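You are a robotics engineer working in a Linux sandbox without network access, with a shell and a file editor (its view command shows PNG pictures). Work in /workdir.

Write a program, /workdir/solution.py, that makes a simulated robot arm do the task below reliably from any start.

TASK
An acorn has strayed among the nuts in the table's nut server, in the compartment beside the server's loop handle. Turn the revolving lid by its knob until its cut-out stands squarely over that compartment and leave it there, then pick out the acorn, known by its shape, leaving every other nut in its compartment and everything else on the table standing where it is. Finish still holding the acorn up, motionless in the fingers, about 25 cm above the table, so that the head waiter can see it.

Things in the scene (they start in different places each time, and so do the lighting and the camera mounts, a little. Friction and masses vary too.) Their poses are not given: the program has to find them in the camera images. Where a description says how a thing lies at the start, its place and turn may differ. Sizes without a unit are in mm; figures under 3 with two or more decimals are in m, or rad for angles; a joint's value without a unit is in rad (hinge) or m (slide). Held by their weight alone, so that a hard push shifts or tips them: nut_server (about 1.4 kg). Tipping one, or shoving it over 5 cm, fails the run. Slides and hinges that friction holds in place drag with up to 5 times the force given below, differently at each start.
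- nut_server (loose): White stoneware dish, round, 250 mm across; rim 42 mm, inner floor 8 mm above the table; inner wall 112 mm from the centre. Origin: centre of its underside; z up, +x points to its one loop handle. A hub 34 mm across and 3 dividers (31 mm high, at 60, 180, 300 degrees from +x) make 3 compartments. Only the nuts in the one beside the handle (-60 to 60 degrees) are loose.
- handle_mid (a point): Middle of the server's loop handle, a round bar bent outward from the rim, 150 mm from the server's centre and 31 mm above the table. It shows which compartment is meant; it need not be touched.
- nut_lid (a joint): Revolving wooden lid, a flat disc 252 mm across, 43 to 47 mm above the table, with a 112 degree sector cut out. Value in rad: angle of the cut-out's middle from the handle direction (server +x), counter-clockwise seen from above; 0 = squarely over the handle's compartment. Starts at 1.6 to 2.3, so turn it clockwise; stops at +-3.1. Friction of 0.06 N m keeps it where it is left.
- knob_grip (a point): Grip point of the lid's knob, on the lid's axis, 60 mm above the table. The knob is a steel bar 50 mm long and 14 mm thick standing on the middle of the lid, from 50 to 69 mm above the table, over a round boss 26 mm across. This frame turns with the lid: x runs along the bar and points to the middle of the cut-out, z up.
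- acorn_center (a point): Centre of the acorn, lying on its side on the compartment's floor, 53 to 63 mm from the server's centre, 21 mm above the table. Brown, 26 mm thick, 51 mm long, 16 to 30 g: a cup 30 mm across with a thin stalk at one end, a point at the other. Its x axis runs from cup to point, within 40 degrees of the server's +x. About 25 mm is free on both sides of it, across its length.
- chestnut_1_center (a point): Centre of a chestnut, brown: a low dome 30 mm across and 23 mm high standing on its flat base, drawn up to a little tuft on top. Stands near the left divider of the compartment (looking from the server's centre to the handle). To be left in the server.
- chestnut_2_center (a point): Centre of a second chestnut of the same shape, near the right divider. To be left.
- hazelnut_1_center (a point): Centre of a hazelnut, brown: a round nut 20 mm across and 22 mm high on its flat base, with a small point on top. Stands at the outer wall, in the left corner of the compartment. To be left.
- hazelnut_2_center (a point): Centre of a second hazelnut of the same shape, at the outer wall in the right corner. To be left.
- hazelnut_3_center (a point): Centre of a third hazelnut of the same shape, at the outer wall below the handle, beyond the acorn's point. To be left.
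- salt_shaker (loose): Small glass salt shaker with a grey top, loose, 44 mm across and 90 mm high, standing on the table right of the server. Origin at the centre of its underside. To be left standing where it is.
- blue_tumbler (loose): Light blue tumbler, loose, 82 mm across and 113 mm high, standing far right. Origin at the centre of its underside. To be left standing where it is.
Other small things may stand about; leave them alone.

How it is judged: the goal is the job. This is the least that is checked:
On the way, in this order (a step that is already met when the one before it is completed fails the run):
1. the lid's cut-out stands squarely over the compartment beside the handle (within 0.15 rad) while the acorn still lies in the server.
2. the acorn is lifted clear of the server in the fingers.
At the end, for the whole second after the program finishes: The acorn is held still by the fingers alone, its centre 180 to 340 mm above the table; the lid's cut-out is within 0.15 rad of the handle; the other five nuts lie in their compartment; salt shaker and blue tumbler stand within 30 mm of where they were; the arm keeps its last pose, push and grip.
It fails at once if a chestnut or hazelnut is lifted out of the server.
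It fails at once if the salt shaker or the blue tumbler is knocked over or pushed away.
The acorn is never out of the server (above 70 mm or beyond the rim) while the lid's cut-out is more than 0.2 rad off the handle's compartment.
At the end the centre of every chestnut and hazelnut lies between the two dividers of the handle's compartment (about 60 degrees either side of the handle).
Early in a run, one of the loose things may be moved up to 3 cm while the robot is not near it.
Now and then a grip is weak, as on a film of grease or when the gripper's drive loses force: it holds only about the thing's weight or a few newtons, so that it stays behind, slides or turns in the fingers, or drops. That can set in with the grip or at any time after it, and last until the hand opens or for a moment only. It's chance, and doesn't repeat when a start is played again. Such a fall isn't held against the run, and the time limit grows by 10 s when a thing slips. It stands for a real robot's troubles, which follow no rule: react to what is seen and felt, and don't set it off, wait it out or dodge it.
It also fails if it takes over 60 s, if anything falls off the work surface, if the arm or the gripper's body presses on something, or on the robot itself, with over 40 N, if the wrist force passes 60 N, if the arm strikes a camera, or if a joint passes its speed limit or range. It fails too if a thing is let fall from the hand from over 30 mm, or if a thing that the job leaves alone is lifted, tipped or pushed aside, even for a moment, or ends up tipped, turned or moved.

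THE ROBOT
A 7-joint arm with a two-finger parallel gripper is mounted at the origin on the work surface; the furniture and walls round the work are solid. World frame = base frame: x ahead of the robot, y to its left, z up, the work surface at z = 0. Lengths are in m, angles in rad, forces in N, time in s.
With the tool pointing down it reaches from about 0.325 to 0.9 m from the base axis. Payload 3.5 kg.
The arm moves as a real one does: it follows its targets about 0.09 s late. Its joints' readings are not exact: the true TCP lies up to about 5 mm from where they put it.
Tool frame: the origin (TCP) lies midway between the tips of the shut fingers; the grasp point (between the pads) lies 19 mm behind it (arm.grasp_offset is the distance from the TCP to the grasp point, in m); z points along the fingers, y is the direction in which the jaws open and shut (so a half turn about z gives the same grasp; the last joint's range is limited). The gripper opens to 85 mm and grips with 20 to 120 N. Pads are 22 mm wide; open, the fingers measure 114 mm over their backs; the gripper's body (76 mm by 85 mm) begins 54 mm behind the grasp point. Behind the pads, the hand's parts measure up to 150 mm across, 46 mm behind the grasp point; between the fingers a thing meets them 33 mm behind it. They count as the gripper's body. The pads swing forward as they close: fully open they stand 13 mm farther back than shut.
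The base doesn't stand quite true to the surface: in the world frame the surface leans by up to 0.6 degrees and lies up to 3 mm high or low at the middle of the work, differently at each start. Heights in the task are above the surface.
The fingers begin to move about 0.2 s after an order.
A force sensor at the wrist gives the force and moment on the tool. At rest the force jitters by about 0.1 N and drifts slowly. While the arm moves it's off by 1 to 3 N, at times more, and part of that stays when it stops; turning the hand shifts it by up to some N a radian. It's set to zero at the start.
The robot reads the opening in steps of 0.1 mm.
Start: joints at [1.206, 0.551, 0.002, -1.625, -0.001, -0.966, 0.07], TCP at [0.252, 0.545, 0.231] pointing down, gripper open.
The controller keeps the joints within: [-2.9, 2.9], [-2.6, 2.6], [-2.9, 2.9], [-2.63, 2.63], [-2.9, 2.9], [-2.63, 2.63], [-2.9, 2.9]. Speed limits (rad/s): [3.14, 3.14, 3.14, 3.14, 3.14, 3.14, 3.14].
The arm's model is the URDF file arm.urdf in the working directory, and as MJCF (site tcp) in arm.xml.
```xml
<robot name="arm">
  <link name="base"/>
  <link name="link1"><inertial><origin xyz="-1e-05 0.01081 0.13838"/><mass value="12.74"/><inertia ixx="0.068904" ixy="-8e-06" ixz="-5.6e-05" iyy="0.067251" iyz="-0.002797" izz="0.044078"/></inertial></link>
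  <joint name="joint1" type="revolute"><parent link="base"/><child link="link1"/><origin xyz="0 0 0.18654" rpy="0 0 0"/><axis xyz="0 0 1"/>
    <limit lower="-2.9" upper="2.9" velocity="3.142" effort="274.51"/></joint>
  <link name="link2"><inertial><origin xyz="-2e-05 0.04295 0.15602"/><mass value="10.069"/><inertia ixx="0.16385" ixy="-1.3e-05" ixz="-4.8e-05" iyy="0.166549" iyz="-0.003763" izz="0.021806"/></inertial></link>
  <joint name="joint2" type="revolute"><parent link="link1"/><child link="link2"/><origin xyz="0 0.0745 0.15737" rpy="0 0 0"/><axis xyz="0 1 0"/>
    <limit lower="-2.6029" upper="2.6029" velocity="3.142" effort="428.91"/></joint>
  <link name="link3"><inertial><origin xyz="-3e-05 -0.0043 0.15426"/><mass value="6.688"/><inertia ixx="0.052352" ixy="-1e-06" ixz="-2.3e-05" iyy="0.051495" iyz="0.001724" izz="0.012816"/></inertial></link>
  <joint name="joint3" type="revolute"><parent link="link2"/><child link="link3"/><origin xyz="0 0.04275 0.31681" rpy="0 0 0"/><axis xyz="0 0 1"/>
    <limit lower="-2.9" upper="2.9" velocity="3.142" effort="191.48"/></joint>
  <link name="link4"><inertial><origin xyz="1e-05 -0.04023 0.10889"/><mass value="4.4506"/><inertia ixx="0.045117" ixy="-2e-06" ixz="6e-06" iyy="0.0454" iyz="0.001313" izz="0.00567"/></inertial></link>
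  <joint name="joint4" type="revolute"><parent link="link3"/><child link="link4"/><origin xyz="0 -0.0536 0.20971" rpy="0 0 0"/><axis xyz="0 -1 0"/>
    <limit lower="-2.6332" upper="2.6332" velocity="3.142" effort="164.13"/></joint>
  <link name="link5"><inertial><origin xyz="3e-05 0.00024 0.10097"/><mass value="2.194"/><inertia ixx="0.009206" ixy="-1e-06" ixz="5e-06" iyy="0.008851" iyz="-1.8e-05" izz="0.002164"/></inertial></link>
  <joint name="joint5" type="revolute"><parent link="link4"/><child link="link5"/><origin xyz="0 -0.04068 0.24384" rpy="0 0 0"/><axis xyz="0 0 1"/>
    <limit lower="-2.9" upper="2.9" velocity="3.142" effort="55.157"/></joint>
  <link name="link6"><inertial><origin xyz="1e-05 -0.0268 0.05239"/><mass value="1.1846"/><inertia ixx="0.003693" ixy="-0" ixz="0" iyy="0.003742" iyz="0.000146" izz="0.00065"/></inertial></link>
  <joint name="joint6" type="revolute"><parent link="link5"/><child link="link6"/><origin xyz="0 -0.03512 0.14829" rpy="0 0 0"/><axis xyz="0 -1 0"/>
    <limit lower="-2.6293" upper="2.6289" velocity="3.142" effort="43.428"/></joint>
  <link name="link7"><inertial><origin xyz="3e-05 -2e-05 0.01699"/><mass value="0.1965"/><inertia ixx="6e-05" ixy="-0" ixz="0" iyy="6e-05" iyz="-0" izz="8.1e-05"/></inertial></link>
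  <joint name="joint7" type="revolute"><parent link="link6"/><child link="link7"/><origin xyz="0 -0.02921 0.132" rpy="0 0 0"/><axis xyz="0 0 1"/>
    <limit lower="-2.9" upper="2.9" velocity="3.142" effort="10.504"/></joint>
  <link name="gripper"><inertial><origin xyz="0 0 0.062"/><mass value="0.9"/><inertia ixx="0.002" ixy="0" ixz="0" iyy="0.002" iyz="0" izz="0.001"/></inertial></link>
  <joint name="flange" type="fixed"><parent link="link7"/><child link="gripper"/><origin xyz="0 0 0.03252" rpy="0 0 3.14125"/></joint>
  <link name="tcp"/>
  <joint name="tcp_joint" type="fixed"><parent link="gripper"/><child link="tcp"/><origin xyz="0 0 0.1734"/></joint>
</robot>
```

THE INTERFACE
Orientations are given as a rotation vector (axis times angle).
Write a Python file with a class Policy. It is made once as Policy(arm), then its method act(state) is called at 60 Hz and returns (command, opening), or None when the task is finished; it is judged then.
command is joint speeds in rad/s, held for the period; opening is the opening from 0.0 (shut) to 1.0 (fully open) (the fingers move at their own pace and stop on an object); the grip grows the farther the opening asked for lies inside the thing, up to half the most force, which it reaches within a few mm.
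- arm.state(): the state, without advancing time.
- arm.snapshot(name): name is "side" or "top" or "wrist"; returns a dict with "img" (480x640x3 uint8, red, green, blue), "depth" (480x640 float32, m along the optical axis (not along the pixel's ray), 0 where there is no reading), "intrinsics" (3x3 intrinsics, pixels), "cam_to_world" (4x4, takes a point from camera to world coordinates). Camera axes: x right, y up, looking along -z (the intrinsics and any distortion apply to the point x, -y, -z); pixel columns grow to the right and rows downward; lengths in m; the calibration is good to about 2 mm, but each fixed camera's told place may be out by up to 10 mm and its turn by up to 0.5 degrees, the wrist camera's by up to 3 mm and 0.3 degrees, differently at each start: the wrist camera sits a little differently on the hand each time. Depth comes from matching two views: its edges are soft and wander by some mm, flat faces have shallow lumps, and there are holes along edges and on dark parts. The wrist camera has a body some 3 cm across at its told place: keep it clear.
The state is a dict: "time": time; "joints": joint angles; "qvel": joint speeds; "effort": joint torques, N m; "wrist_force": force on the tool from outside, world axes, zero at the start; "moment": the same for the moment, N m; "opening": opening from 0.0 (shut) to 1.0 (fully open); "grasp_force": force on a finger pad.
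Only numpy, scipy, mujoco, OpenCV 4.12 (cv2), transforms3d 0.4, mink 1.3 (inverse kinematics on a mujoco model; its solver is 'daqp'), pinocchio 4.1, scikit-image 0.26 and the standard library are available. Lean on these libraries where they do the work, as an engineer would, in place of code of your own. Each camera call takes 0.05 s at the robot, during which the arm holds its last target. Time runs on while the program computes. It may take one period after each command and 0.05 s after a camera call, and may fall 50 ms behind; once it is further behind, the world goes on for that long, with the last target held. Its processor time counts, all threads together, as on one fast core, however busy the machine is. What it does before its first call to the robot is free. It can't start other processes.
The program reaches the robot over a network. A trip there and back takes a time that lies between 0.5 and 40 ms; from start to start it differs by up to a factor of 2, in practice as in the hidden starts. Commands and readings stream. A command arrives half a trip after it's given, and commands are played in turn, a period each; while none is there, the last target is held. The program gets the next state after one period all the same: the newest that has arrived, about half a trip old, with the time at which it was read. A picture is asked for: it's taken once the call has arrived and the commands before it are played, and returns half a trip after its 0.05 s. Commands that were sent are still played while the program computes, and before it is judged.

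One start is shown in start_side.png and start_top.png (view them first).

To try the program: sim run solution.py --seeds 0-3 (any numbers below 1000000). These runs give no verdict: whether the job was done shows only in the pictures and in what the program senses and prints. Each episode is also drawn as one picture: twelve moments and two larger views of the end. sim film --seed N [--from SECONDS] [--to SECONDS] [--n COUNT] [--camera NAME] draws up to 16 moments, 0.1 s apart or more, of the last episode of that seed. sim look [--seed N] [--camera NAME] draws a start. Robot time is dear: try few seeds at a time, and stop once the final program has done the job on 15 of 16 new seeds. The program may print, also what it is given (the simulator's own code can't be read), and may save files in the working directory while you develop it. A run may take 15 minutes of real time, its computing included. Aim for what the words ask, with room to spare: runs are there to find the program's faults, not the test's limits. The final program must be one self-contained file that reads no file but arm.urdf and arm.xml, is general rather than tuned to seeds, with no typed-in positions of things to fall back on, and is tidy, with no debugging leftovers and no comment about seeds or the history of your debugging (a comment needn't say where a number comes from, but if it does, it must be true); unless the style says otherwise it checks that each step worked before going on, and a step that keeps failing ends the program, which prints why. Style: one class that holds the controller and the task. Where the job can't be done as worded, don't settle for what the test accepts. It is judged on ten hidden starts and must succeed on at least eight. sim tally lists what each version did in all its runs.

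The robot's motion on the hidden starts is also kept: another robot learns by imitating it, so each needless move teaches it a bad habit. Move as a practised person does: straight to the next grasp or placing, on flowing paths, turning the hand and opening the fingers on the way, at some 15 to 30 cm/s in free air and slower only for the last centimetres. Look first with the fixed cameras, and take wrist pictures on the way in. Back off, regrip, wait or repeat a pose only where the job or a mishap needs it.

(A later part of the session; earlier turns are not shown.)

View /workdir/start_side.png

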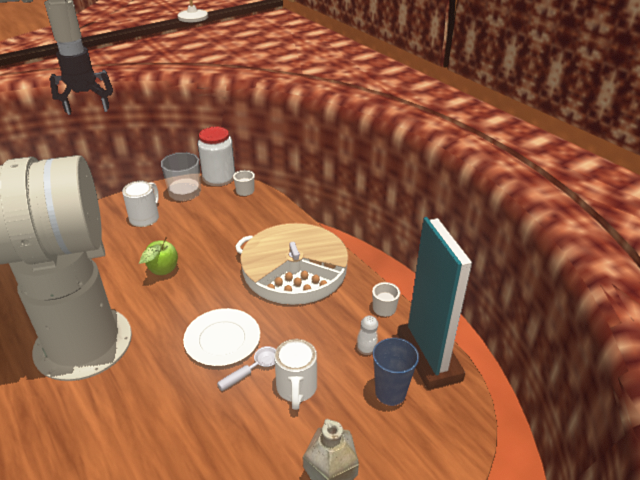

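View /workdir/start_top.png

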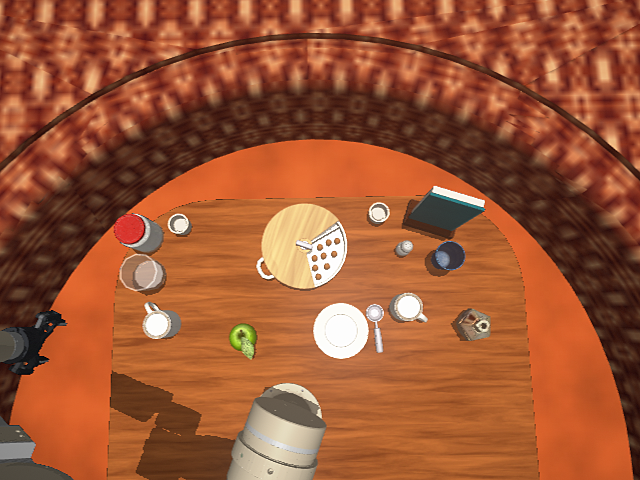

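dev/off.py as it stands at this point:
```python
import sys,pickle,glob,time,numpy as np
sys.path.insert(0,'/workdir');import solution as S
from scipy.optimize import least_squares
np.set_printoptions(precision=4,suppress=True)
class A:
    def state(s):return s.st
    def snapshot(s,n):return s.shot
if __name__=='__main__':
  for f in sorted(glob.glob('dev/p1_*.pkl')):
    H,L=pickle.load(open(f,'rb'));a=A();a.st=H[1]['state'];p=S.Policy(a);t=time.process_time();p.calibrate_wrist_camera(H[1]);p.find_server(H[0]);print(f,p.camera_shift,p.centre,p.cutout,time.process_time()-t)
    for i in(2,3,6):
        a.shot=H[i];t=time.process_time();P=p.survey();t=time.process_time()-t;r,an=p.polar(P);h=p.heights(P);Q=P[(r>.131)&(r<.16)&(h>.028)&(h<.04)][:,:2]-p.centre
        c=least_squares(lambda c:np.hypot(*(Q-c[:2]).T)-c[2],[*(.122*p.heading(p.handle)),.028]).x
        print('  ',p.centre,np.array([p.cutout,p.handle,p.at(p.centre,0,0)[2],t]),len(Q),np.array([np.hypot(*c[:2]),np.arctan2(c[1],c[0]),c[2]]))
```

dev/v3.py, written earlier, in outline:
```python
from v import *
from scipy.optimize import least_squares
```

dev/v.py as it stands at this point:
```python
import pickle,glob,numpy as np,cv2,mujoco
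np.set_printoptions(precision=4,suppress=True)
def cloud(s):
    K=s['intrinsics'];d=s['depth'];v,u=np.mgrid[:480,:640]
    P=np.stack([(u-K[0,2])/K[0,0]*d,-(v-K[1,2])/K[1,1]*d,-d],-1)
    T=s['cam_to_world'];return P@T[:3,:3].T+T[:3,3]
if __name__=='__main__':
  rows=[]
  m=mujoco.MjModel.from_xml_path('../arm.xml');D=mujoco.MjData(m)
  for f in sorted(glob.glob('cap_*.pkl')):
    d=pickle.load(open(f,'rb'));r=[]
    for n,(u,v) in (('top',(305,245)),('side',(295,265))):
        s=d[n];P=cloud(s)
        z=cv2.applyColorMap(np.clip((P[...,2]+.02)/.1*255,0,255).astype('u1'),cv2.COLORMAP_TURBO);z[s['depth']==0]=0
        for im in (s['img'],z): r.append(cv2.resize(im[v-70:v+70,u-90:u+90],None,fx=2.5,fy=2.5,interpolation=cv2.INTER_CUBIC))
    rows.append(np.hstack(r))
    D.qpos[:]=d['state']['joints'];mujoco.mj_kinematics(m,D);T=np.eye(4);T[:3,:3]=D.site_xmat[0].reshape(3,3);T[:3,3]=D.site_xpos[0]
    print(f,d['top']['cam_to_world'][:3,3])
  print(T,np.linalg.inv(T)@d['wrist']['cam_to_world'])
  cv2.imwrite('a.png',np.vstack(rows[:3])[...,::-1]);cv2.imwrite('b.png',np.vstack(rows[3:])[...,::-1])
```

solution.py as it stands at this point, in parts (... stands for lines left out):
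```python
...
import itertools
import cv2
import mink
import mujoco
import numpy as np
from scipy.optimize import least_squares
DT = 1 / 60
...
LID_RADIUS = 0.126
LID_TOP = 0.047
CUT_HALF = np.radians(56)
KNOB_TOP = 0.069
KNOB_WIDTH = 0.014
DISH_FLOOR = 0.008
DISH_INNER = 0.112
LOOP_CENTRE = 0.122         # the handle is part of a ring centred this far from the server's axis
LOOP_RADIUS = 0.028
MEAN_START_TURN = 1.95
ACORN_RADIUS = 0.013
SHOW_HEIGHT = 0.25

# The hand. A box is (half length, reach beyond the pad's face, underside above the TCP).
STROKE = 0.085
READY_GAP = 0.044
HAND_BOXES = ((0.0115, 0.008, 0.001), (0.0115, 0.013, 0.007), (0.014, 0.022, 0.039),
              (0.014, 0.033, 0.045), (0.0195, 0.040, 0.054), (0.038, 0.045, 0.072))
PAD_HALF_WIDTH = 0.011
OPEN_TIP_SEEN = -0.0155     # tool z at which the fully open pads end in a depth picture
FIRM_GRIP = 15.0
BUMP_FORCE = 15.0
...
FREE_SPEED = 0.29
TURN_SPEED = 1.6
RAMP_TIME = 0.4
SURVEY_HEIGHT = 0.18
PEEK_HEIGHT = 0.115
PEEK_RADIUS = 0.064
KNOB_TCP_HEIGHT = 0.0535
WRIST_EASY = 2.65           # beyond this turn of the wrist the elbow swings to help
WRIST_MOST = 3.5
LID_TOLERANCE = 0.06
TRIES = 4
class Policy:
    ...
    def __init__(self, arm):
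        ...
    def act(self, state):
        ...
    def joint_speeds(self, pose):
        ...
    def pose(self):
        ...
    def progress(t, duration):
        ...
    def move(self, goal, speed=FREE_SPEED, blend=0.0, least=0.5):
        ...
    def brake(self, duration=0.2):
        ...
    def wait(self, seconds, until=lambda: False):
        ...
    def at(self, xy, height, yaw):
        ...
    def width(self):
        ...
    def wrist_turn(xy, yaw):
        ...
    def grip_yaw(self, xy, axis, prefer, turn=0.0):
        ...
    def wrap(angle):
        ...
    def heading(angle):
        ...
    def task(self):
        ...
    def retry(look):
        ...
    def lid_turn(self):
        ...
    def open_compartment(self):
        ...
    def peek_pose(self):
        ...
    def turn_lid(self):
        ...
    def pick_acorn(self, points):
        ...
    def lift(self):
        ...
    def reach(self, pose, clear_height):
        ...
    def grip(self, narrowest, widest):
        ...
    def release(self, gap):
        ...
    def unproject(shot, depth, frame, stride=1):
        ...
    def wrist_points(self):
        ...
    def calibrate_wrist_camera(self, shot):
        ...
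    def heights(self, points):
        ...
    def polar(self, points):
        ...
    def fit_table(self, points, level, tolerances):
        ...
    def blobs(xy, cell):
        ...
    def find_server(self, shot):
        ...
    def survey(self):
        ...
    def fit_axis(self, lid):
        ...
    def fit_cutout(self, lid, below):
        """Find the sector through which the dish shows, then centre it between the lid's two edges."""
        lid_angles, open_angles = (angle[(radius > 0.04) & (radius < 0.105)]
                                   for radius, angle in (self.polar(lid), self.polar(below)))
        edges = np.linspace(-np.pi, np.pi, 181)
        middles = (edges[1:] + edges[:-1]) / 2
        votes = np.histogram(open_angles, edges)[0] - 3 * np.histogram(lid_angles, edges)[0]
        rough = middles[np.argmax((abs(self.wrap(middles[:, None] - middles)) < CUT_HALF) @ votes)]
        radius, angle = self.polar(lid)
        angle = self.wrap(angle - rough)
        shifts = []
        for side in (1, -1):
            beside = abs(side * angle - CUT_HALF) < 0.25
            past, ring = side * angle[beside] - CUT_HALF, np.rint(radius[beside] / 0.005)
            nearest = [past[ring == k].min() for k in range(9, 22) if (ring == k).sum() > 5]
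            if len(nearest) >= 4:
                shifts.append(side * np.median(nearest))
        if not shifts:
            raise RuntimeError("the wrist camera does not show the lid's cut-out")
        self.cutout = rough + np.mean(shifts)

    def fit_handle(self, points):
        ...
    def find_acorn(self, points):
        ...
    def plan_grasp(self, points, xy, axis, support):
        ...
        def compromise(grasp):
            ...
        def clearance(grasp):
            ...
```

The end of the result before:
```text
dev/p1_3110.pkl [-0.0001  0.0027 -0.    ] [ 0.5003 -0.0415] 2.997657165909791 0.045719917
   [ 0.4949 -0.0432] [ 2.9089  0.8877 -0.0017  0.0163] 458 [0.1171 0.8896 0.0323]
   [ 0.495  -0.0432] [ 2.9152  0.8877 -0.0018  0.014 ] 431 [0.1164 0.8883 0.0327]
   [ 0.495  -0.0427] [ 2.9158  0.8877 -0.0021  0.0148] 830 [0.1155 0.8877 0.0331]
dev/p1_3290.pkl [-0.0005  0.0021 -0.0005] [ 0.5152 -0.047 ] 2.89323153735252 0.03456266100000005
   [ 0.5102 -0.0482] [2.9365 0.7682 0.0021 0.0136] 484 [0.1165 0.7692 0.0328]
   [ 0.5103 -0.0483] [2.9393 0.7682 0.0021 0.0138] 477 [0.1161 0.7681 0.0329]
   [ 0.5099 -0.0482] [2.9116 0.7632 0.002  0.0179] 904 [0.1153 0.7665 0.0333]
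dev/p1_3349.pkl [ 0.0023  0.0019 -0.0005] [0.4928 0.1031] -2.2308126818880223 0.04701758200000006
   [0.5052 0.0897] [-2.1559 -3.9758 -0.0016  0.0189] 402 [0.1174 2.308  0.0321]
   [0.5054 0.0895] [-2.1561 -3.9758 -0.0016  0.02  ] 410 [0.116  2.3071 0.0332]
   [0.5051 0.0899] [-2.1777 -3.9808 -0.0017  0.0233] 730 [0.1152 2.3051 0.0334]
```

```bash
cd /workdir; sed -i 's/^LOOP_CENTRE = 0.122/LOOP_CENTRE = 0.116/; s/^LOOP_RADIUS = 0.028/LOOP_RADIUS = 0.033/; s/side \* np.median(nearest)/side * np.percentile(nearest, 20)/' solution.py; python3 dev/off.py
cat > dev/tail.py <<'E'

import pickle as _pk
_Base=Policy
class _Arm:
    def __init__(s,a): s.a=a;s.shots=[]
    def state(s): return s.a.state()
    def snapshot(s,n):
        d=s.a.snapshot(n);s.shots.append(dict(d,name=n,state=s.a.state()));return d
class Policy(_Base):
    def __init__(s,arm):
        s.log=[];super().__init__(_Arm(arm));s.st0=s.state
    def survey(s,*a):
        r=super().survey(*a);print('t%.2f survey'%s.state['time'],s.centre.round(4),'cut %.3f handle %.3f err %.3f z %.4f'%(s.cutout,s.wrap(s.handle),-s.lid_turn(),s.at(s.centre,0,0)[2]));return r
    def plan_grasp(s,p,xy,axis,sup):
        r=super().plan_grasp(p,xy,axis,sup);d=xy-s.centre;print(' acorn r %.4f ang %.2f axis %.2f sup %.3f'%(np.hypot(*d),s.wrap(np.arctan2(d[1],d[0])-s.handle),s.wrap(2*(axis-s.handle))/2,sup),getattr(s,'dbg',r));return r
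    def grip(s,*a):
        r=yield from super().grip(*a);print(' t%.2f grip %.4f %.1fN'%(s.state['time'],s.width(),s.state['grasp_force']),r);return r
    def act(s,st):
        r=super().act(st);s.log.append((st,s.config.q,s.pose(),s.gap))
        if r is None:
            i='%d'%(abs([x for x in s.arm.shots if x['name']=='top'][0]['cam_to_world'][0,3])*1e6%1e5)
            print(' end %.4f %.1fN q7 %.2f q3 %.2f id %s'%(s.width(),st['grasp_force'],st['joints'][6],st['joints'][2],i))
            s.arm.snapshot('wrist');s.arm.snapshot('side')
            _pk.dump((s.arm.shots,s.log,s.st0),open('/workdir/dev/r_%s.pkl'%i,'wb'))
        return r
E
cat > dev/run.sh <<'E'
cd /workdir; cat solution.py dev/tail.py $2 > dev/logged.py; sim run dev/logged.py --seeds $1 | sed 's/(forces smoothed.*limit)//' | tee dev/last.txt
E
bash dev/run.sh 0-2
```

```text
dev/p1_3110.pkl [-0.0001  0.0027 -0.    ] [ 0.5003 -0.0415] 2.997657165909791 0.02865251999999996
   [ 0.4949 -0.0432] [ 2.9113  0.8877 -0.0017  0.015 ] 458 [0.1171 0.8896 0.0323]
   [ 0.495  -0.0432] [ 2.9127  0.8877 -0.0018  0.0134] 431 [0.1164 0.8883 0.0327]
   [ 0.495  -0.0427] [ 2.9128  0.8877 -0.0021  0.0141] 830 [0.1155 0.8877 0.0331]
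dev/p1_3290.pkl [-0.0005  0.0021 -0.0005] [ 0.5152 -0.047 ] 2.89323153735252 0.02192427100000005
   [ 0.5102 -0.0482] [2.936  0.7682 0.0021 0.0124] 484 [0.1165 0.7692 0.0328]
   [ 0.5103 -0.0483] [2.9393 0.7682 0.0021 0.0123] 477 [0.1161 0.7681 0.0329]
   [ 0.5099 -0.0482] [2.9168 0.7632 0.002  0.0138] 904 [0.1153 0.7665 0.0333]
dev/p1_3349.pkl [ 0.0023  0.0019 -0.0005] [0.4928 0.1031] -2.2308126818880223 0.023435156999999984
   [0.5052 0.0897] [-2.1562 -3.9758 -0.0016  0.0125] 402 [0.1174 2.308  0.0321]
   [0.5054 0.0895] [-2.1569 -3.9758 -0.0016  0.0134] 410 [0.116  2.3071 0.0332]
   [0.5051 0.0899] [-2.1659 -3.9808 -0.0017  0.0155] 730 [0.1152 2.3051 0.0334]
seed 0: ran (11.55 s)
  peaks : {'wrist_N': 13.6, 'joint_speed': 0.51}
  printed:
    t2.59 survey [ 0.5105 -0.0479] cut 2.939 handle 0.770 err 2.170 z 0.0020
     t4.17 grip 0.0124 60.9N True
    t6.91 survey [ 0.5093 -0.0488] cut 0.776 handle 0.770 err 0.006 z 0.0017
     acorn r 0.0613 ang 0.05 axis 0.01 sup 0.008 (array([0.   , 0.   , 0.044, 0.004]), np.float64(0.005))
     t8.53 grip 0.0236 58.9N True
     end 0.0236 58.8N q7 2.42 q3 -0.01 id 29090
seed 1: ran (10.82 s)
  peaks : {'wrist_N': 15.11, 'joint_speed': 0.51}
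  printed:
    t2.09 survey [0.5052 0.0893] cut -2.156 handle 2.306 err 1.821 z -0.0015
     t3.66 grip 0.0124 61.4N True
    t6.17 survey [0.5057 0.0891] cut 2.316 handle 2.311 err 0.005 z -0.0016
     acorn r 0.0571 ang 0.10 axis 0.01 sup 0.008 (array([0.   , 0.   , 0.044, 0.004]), np.float64(0.005))
     t7.79 grip 0.0236 59.1N True
     end 0.0236 58.8N q7 1.17 q3 -0.00 id 34968
seed 2: ran (11.45 s)
  peaks : {'wrist_N': 26.51, 'joint_speed': 0.51}
  printed:
    t2.52 survey [ 0.4951 -0.0429] cut 2.917 handle 0.890 err 2.028 z -0.0011
     t4.16 grip 0.0123 60.3N True
    t6.81 survey [ 0.494  -0.0422] cut 0.892 handle 0.895 err -0.002 z -0.0015
     acorn r 0.0604 ang -0.02 axis -0.28 sup 0.008 (array([0.   , 0.   , 0.044, 0.004]), np.float64(0.005))
     t8.43 grip 0.0234 58.9N True
     end 0.0234 58.8N q7 2.58 q3 -0.06 id 11004
seed 0 drawn, picture: /workdir/pics/film_12_0.png
seed 1 drawn, picture: /workdir/pics/film_12_1.png
seed 2 drawn, picture: /workdir/pics/film_12_2.png
3 run
```

```bash
cd /workdir/dev; cat > tr.py <<'E'
from v3 import *
import sys
H,L,_=pickle.load(open('r_%s.pkl'%sys.argv[1],'rb'));a,b,k=map(float,sys.argv[2:5])
for st,q,p,g in L[::int(k)]:
    if a<st['time']<b:T=fk(st['joints']);print('%.2f'%st['time'],(T[:3,3]*1000).round(1),((T[:3,3]-p[:3])*1000).round(1),'%.2f'%p[3],st['wrist_force'].round(1),st['moment'].round(2),'w%.1f g%.0f %.1fN'%(st['opening']*85,g*1000,st['grasp_force']))
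E
cat > im.py <<'E'
from v import *
import sys
R=[[s['img'] for s in pickle.load(open('r_%s.pkl'%i,'rb'))[0][3:] if s['name']=='wrist'] for i in sys.argv[1:]]
I=sum(R,[]);I+=[I[0]*0]*(-len(I)%3)
cv2.imwrite('a.png',np.vstack([np.hstack(I[i:i+3]) for i in range(0,len(I),3)])[...,::-1])
E
python3 tr.py 11004 2.2 9.3 5; python3 im.py 29090 34968 11004
```

View /workdir/dev/a.png

View /workdir/pics/film_12_2.png

```text
2.27 [468.8  42.6 195.4] [-9.2 26.5  5. ] -0.08 [ 0.3 -0.3 -0.1] [-0.01  0.02 -0.01] w44.0 g44 0.0N
2.36 [478.3  20.4 193.7] [-9.  25.8  4.9] -0.13 [-0.4  0.3 -0.1] [-0.    0.02  0.  ] w44.0 g44 0.0N
2.44 [487.8  -1.7 192. ] [-7.2 21.2  4.5] -0.17 [-0.9 -0.6 -0.1] [-0.02 -0.   -0.  ] w44.0 g44 0.0N
2.52 [495.9 -21.  190.3] [-3.8 12.7  3.6] -0.19 [-0.  -1.3  0.3] [-0.08 -0.02 -0.  ] w44.0 g44 0.0N
2.66 [501.5 -35.8 188.4] [0.1 2.2 3.7] -0.20 [-1.  -0.4 -0.5] [-0.03  0.06  0.  ] w44.0 g44 0.0N
2.74 [503.7 -38.7 188.2] [ 2.6  0.2 11.4] -0.20 [ 0.4 -0.1  0.6] [-0.04 -0.01 -0.  ] w44.0 g44 0.0N
2.83 [505.8 -39.8 182.9] [ 5.7 -0.3 22.1] -0.21 [-0.7 -0.2  0.9] [-0.   -0.03 -0.  ] w44.0 g44 0.0N
2.91 [505.8 -39.8 169.1] [ 7.1  0.6 30.7] -0.21 [-0.8  0.3  0.7] [-0.    0.01 -0.  ] w44.0 g44 0.0N
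2.99 [504.  -40.5 147.5] [ 6.7  0.9 32.7] -0.22 [ 0.2 -0.5  0.9] [ 0.01  0.02 -0.  ] w44.0 g44 0.0N
3.08 [501.5 -41.5 122.5] [ 5.5  0.8 27.2] -0.22 [-0.2 -0.2 -0.5] [-0.    0.01  0.01] w44.0 g44 0.0N
3.16 [498.9 -42.4 100. ] [ 3.5  0.4 18.3] -0.22 [-0.3 -0.6 -0.6] [-0.    0.03  0.  ] w44.0 g44 0.0N
3.24 [497.6 -43.   84.1] [ 2.5 -0.1 12.1] -0.22 [-0.2 -0.9 -1.1] [-0.01  0.03  0.  ] w44.0 g44 0.0N
3.33 [497.8 -43.2  73.8] [ 2.7 -0.2 10.2] -0.22 [-0.1 -0.5 -0.2] [-0.    0.01  0.  ] w44.0 g44 0.0N
3.41 [498.8 -43.3  66.2] [ 3.8 -0.4  9.7] -0.22 [-0.4  0.1  0.4] [-0.    0.01 -0.01] w44.0 g44 0.0N
3.49 [499.1 -43.4  59.2] [ 4.  -0.5  6.2] -0.22 [-0.4 -0.3 -0.1] [-0.    0.01  0.  ] w44.0 g44 0.0N
3.58 [498.4 -43.7  54.3] [ 3.3 -0.8  1.9] -0.22 [-0.1  0.1 -0.2] [-0.01  0.02 -0.  ] w44.0 g44 0.0N
3.66 [498.5 -43.9  53.2] [ 3.4 -1.   0.8] -0.22 [-0.4 -0.3 -0.3] [-0.01  0.02  0.  ] w44.0 g0 0.0N
3.74 [499.1 -43.9  53.6] [ 4.  -1.   1.2] -0.22 [-0.1 -0.3  0.1] [0.   0.01 0.  ] w44.0 g0 0.0N
3.83 [499.1 -44.   53.8] [ 4.  -1.1  1.4] -0.22 [-0.4 -0.1  0.2] [-0.    0.02 -0.01] w42.6 g0 0.0N
3.91 [499.1 -44.   53.9] [ 4.  -1.1  1.5] -0.22 [-0.4 -0.1  0.2] [-0.    0.02 -0.01] w30.7 g0 0.0N
3.99 [499.  -43.9  53.8] [ 3.9 -1.   1.4] -0.22 [-0.3 -0.1  0.1] [ 0.    0.01 -0.01] w18.3 g0 0.0N
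4.08 [499.2 -43.6  54. ] [ 4.1 -0.7  1.7] -0.22 [ 0.4 -0.1  1.5] [ 0.13 -0.08  0.  ] w12.3 g0 60.3N
4.16 [499.2 -43.6  54. ] [ 4.1 -0.7  1.7] -0.22 [-0.6  0.2  2.4] [0.17 0.04 0.  ] w12.3 g0 60.3N
4.24 [499.2 -43.6  54. ] [ 4.1 -0.7  1.6] -0.23 [-0.8  1.4  3.9] [0.43 0.12 0.01] w12.3 g0 60.5N
4.33 [499.2 -43.6  54. ] [ 4.1 -0.7  1.6] -0.27 [-0.5  1.5  4.3] [0.46 0.14 0.27] w12.3 g0 60.6N
4.41 [499.1 -43.8  54. ] [ 4.  -0.8  1.6] -0.35 [-1.1  0.5  3.8] [0.21 0.14 0.29] w12.3 g0 60.5N
4.49 [499.  -44.1  54. ] [ 3.9 -1.2  1.6] -0.47 [-1.6 -1.5  3. ] [-0.29  0.16  0.3 ] w12.3 g0 60.4N
4.58 [498.8 -44.6  54. ] [ 3.7 -1.6  1.6] -0.60 [-1.4 -4.5  2.1] [-0.85  0.23  0.32] w12.3 g0 60.3N
4.66 [498.5 -45.1  54. ] [ 3.4 -2.2  1.6] -0.73 [-2.1 -7.5  2.2] [-1.34  0.35  0.34] w12.3 g0 60.3N
4.74 [498.1 -45.7  54. ] [ 3.  -2.8  1.6] -0.86 [-2.3 -9.1  2. ] [-1.6   0.47  0.35] w12.3 g0 60.3N
4.83 [497.7 -46.1  54. ] [ 2.6 -3.2  1.6] -1.00 [-3.3 -8.7  1.8] [-1.66  0.59  0.35] w12.3 g0 60.3N
4.91 [497.3 -46.1  54. ] [ 2.2 -3.2  1.6] -1.13 [-4.4 -9.6  2.7] [-1.66  0.75  0.35] w12.3 g0 60.5N
4.99 [496.7 -46.3  54. ] [ 1.6 -3.4  1.6] -1.26 [ -5.7 -10.    3.2] [-1.74  0.92  0.35] w12.3 g0 60.6N
5.08 [496.1 -46.6  54. ] [ 1.  -3.7  1.6] -1.40 [ -6.  -10.1   4.9] [-1.79  1.1   0.35] w12.3 g0 60.8N
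5.16 [495.4 -46.8  54. ] [ 0.3 -3.8  1.6] -1.53 [ -7.7 -10.6   6.9] [-1.81  1.32  0.36] w12.3 g0 61.0N
5.24 [494.8 -46.9  54. ] [-0.3 -4.   1.6] -1.66 [-8.8 -9.9  8.3] [-1.77  1.53  0.37] w12.3 g0 61.2N
5.33 [494.1 -46.9  53.9] [-1.  -4.   1.6] -1.80 [-9.9 -9.5 10.5] [-1.66  1.77  0.37] w12.3 g0 61.5N
5.41 [493.4 -46.8  53.9] [-1.7 -3.9  1.5] -1.93 [-12.3  -7.9  13.1] [-1.47  2.02  0.37] w12.3 g0 61.8N
5.49 [492.7 -46.7  53.9] [-2.4 -3.7  1.5] -2.06 [-13.5  -7.   15.7] [-1.16  2.28  0.38] w12.3 g0 62.0N
5.58 [492.1 -46.4  53.9] [-3.  -3.5  1.5] -2.16 [-14.9  -4.7  18.4] [-0.76  2.52  0.36] w12.3 g0 62.5N
5.66 [491.6 -46.2  53.9] [-3.5 -3.3  1.5] -2.23 [-15.6  -3.9  19.8] [-0.45  2.71  0.34] w12.3 g0 62.7N
5.74 [491.3 -46.   53.9] [-3.8 -3.1  1.5] -2.25 [-15.6  -2.6  21.4] [-0.18  2.78  0.33] w12.3 g0 62.8N
5.83 [491.1 -45.9  53.9] [-4.  -3.   1.5] -2.25 [-16.1  -2.2  21.4] [-0.13  2.8   0.32] w12.3 g44 62.8N
5.91 [491.1 -45.9  53.9] [-4.  -2.9  1.5] -2.25 [-16.1  -2.   21.2] [-0.12  2.8   0.32] w12.3 g44 62.8N
5.99 [491.1 -45.8  53.9] [-4.  -2.9  1.5] -2.25 [-16.2  -2.   21.3] [-0.11  2.8   0.31] w12.3 g44 62.8N
6.08 [496.4 -44.7  53.3] [ 1.3 -1.7  0.9] -2.25 [-1.5  1.1  0.4] [0.07 0.27 0.03] w20.7 g44 0.7N
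6.16 [498.7 -44.7  54.1] [ 3.6 -1.8  1.7] -2.25 [-0.  -0.1  0.6] [-0.02 -0.01 -0.  ] w33.0 g44 0.0N
6.24 [498.5 -44.4  53.6] [ 3.2 -1.7  0.9] -2.25 [-0.6  0.1 -0.3] [ 0.01  0.04 -0.  ] w43.6 g44 0.0N
6.33 [499.  -44.1  53.8] [ 1.5 -4.2 -2.2] -2.25 [ 0.1 -0.4 -0.1] [-0.02 -0.    0.  ] w44.0 g44 0.0N
6.41 [498.9 -42.3  55. ] [-4.1 -9.2 -9.5] -2.25 [-1.2 -0.7 -1.2] [-0.05  0.06  0.  ] w44.0 g44 0.0N
6.49 [503.  -36.5  61.8] [ -8.4 -13.8 -15.6] -2.25 [-0.8 -0.8 -0.8] [-0.07  0.05  0.01] w44.0 g44 0.0N
6.58 [511.7 -26.2  74.4] [ -9.2 -15.2 -17.6] -2.25 [-0.2 -0.5 -1.4] [-0.04  0.02  0.01] w44.0 g44 0.0N
6.66 [522.3 -13.8  89.7] [ -6.6 -12.5 -14.6] -2.25 [-0.9 -0.7 -0.8] [0.01 0.   0.01] w44.0 g44 0.0N
6.74 [532.2  -2.3 103.9] [-1.5 -7.  -7.8] -2.25 [1.2 0.8 0.5] [ 0.04 -0.02  0.  ] w44.0 g44 0.0N
6.88 [540.2   7.4 115.8] [4.9 0.7 1.7] -2.25 [0.5 0.9 1.6] [ 0.06 -0.05 -0.01] w44.0 g44 0.0N
6.96 [538.8   6.8 115.7] [3.5 0.1 3.5] -2.26 [-0.6  0.3 -0. ] [-0.01  0.04 -0.  ] w44.0 g44 0.0N
7.04 [538.7   6.1 114.9] [ 3.7 -0.3  9.6] -2.30 [-0.4  0.3  0.8] [-0.01  0.02  0.01] w44.0 g44 0.0N
7.12 [539.7   5.9 109.8] [ 5.3  0.1 16.5] -2.36 [0.7 0.5 1.2] [ 0.01 -0.01  0.  ] w44.0 g44 0.0N
7.21 [538.9   4.7  98.9] [ 5.3 -0.5 19.8] -2.43 [0.1 0.2 1.2] [-0.01  0.01  0.01] w44.0 g44 0.0N
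7.29 [537.5   4.   84.1] [ 4.5 -0.7 17.3] -2.48 [-0.5 -0.4  0.5] [0.01 0.01 0.01] w44.0 g44 0.0N
7.38 [535.7   3.4  69.7] [ 3.  -1.  12.2] -2.52 [-0.4  0.3  0.1] [ 0. -0. -0.] w44.0 g44 0.0N
7.46 [534.    3.   58.7] [ 1.4 -1.2  9.1] -2.53 [-0.7 -0.2 -0.7] [-0.01  0.03  0.01] w44.0 g44 0.0N
7.54 [535.2   3.2  51.2] [ 2.6 -1.1 11. ] -2.53 [-0.5  0.2  0.1] [-0.01  0.01  0.01] w44.0 g44 0.0N
7.62 [536.7   3.5  43.8] [ 4.1 -0.7 14.2] -2.53 [-0.3 -0.   0.7] [0.   0.02 0.  ] w44.0 g44 0.0N
7.71 [537.6   3.7  33.8] [ 5.1 -0.6 13.7] -2.53 [-0.1 -0.  -0.1] [-0.01 -0.01  0.  ] w44.0 g44 0.0N
7.79 [536.7   3.8  22.9] [ 4.1 -0.5  9. ] -2.53 [-0.6  0.5 -0.6] [-0.    0.01 -0.  ] w44.0 g44 0.0N
7.88 [535.6   3.7  14.8] [ 3.  -0.5  3.5] -2.53 [-0.7 -0.3 -0.7] [-0.    0.02  0.  ] w44.0 g44 0.0N
7.96 [535.5   3.7  11.5] [ 3.  -0.5  0.5] -2.53 [-0.6  0.1 -0.2] [-0.    0.01  0.01] w44.0 g44 0.0N
8.04 [536.2   3.6  11.7] [ 3.6 -0.7  0.7] -2.53 [-0.2  0.4  0.2] [ 0.    0.01 -0.  ] w44.0 g0 0.0N
8.12 [536.5   3.4  12.2] [ 3.9 -0.9  1.2] -2.53 [-0.4  0.3  0.4] [0.   0.02 0.  ] w44.0 g0 0.0N
8.21 [536.8   3.5  12.5] [ 4.2 -0.8  1.5] -2.53 [-0.3  0.3 -0. ] [0. 0. 0.] w40.5 g0 0.0N
8.29 [536.7   3.5  12.5] [ 4.1 -0.8  1.5] -2.53 [-0.5  0.5 -0.1] [0.01 0.03 0.  ] w28.3 g0 0.0N
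8.38 [536.8   3.4  12.8] [ 4.2 -0.8  1.8] -2.53 [-0.6  0.2  1.6] [-0.01 -0.01 -0.  ] w23.4 g0 58.7N
8.46 [536.8   3.4  12.8] [ 4.2 -0.8  1.6] -2.53 [-0.3  0.3  1.9] [ 0.01  0.03 -0.  ] w23.4 g0 58.7N
8.54 [536.8   3.4  12.8] [ 4.2 -0.8 -1.1] -2.53 [-0.4  0.2  1.8] [-0.01  0.05 -0.  ] w23.4 g0 58.7N
8.62 [536.1   3.7  13.7] [ 3.6 -0.6 -8.6] -2.53 [-0.2  0.  -1.2] [0.   0.   0.01] w23.4 g0 58.8N
8.71 [534.8   3.5  19.8] [  2.2  -0.7 -17.5] -2.53 [-0.2 -0.  -2.3] [-0.01  0.03  0.  ] w23.4 g0 58.8N
8.79 [534.6   3.3  33.5] [  2.1  -1.  -23.4] -2.53 [ 0.  -0.2 -0.5] [ 0.  0. -0.] w23.4 g0 58.8N
8.88 [534.5   3.2  53.1] [  2.   -1.  -24.6] -2.53 [-0.3 -0.3 -1.1] [-0.01  0.03  0.  ] w23.4 g0 58.8N
8.96 [535.3   3.3  75.1] [  2.8  -1.  -23.4] -2.53 [-1.  -0.1 -0.5] [-0.01 -0.    0.01] w23.4 g0 58.8N
9.04 [535.6   3.3  96.8] [  3.   -0.9 -22.6] -2.53 [-0.4  0.   0.2] [-0.    0.01  0.  ] w23.4 g0 58.8N
9.12 [535.3   3.3 117.9] [  2.8  -1.  -22.3] -2.53 [ 0.  -0.8 -0.6] [-0.01  0.01  0.  ] w23.4 g0 58.8N
9.21 [535.1   3.2 138.8] [  2.5  -1.  -22.2] -2.53 [ 0.4  0.1 -1.5] [-0.01  0.01 -0.01] w23.4 g0 58.8N
9.29 [534.8   3.2 159.7] [  2.2  -1.1 -22.1] -2.53 [-0.1  0.1 -0.2] [0.   0.01 0.  ] w23.4 g0 58.8N
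```

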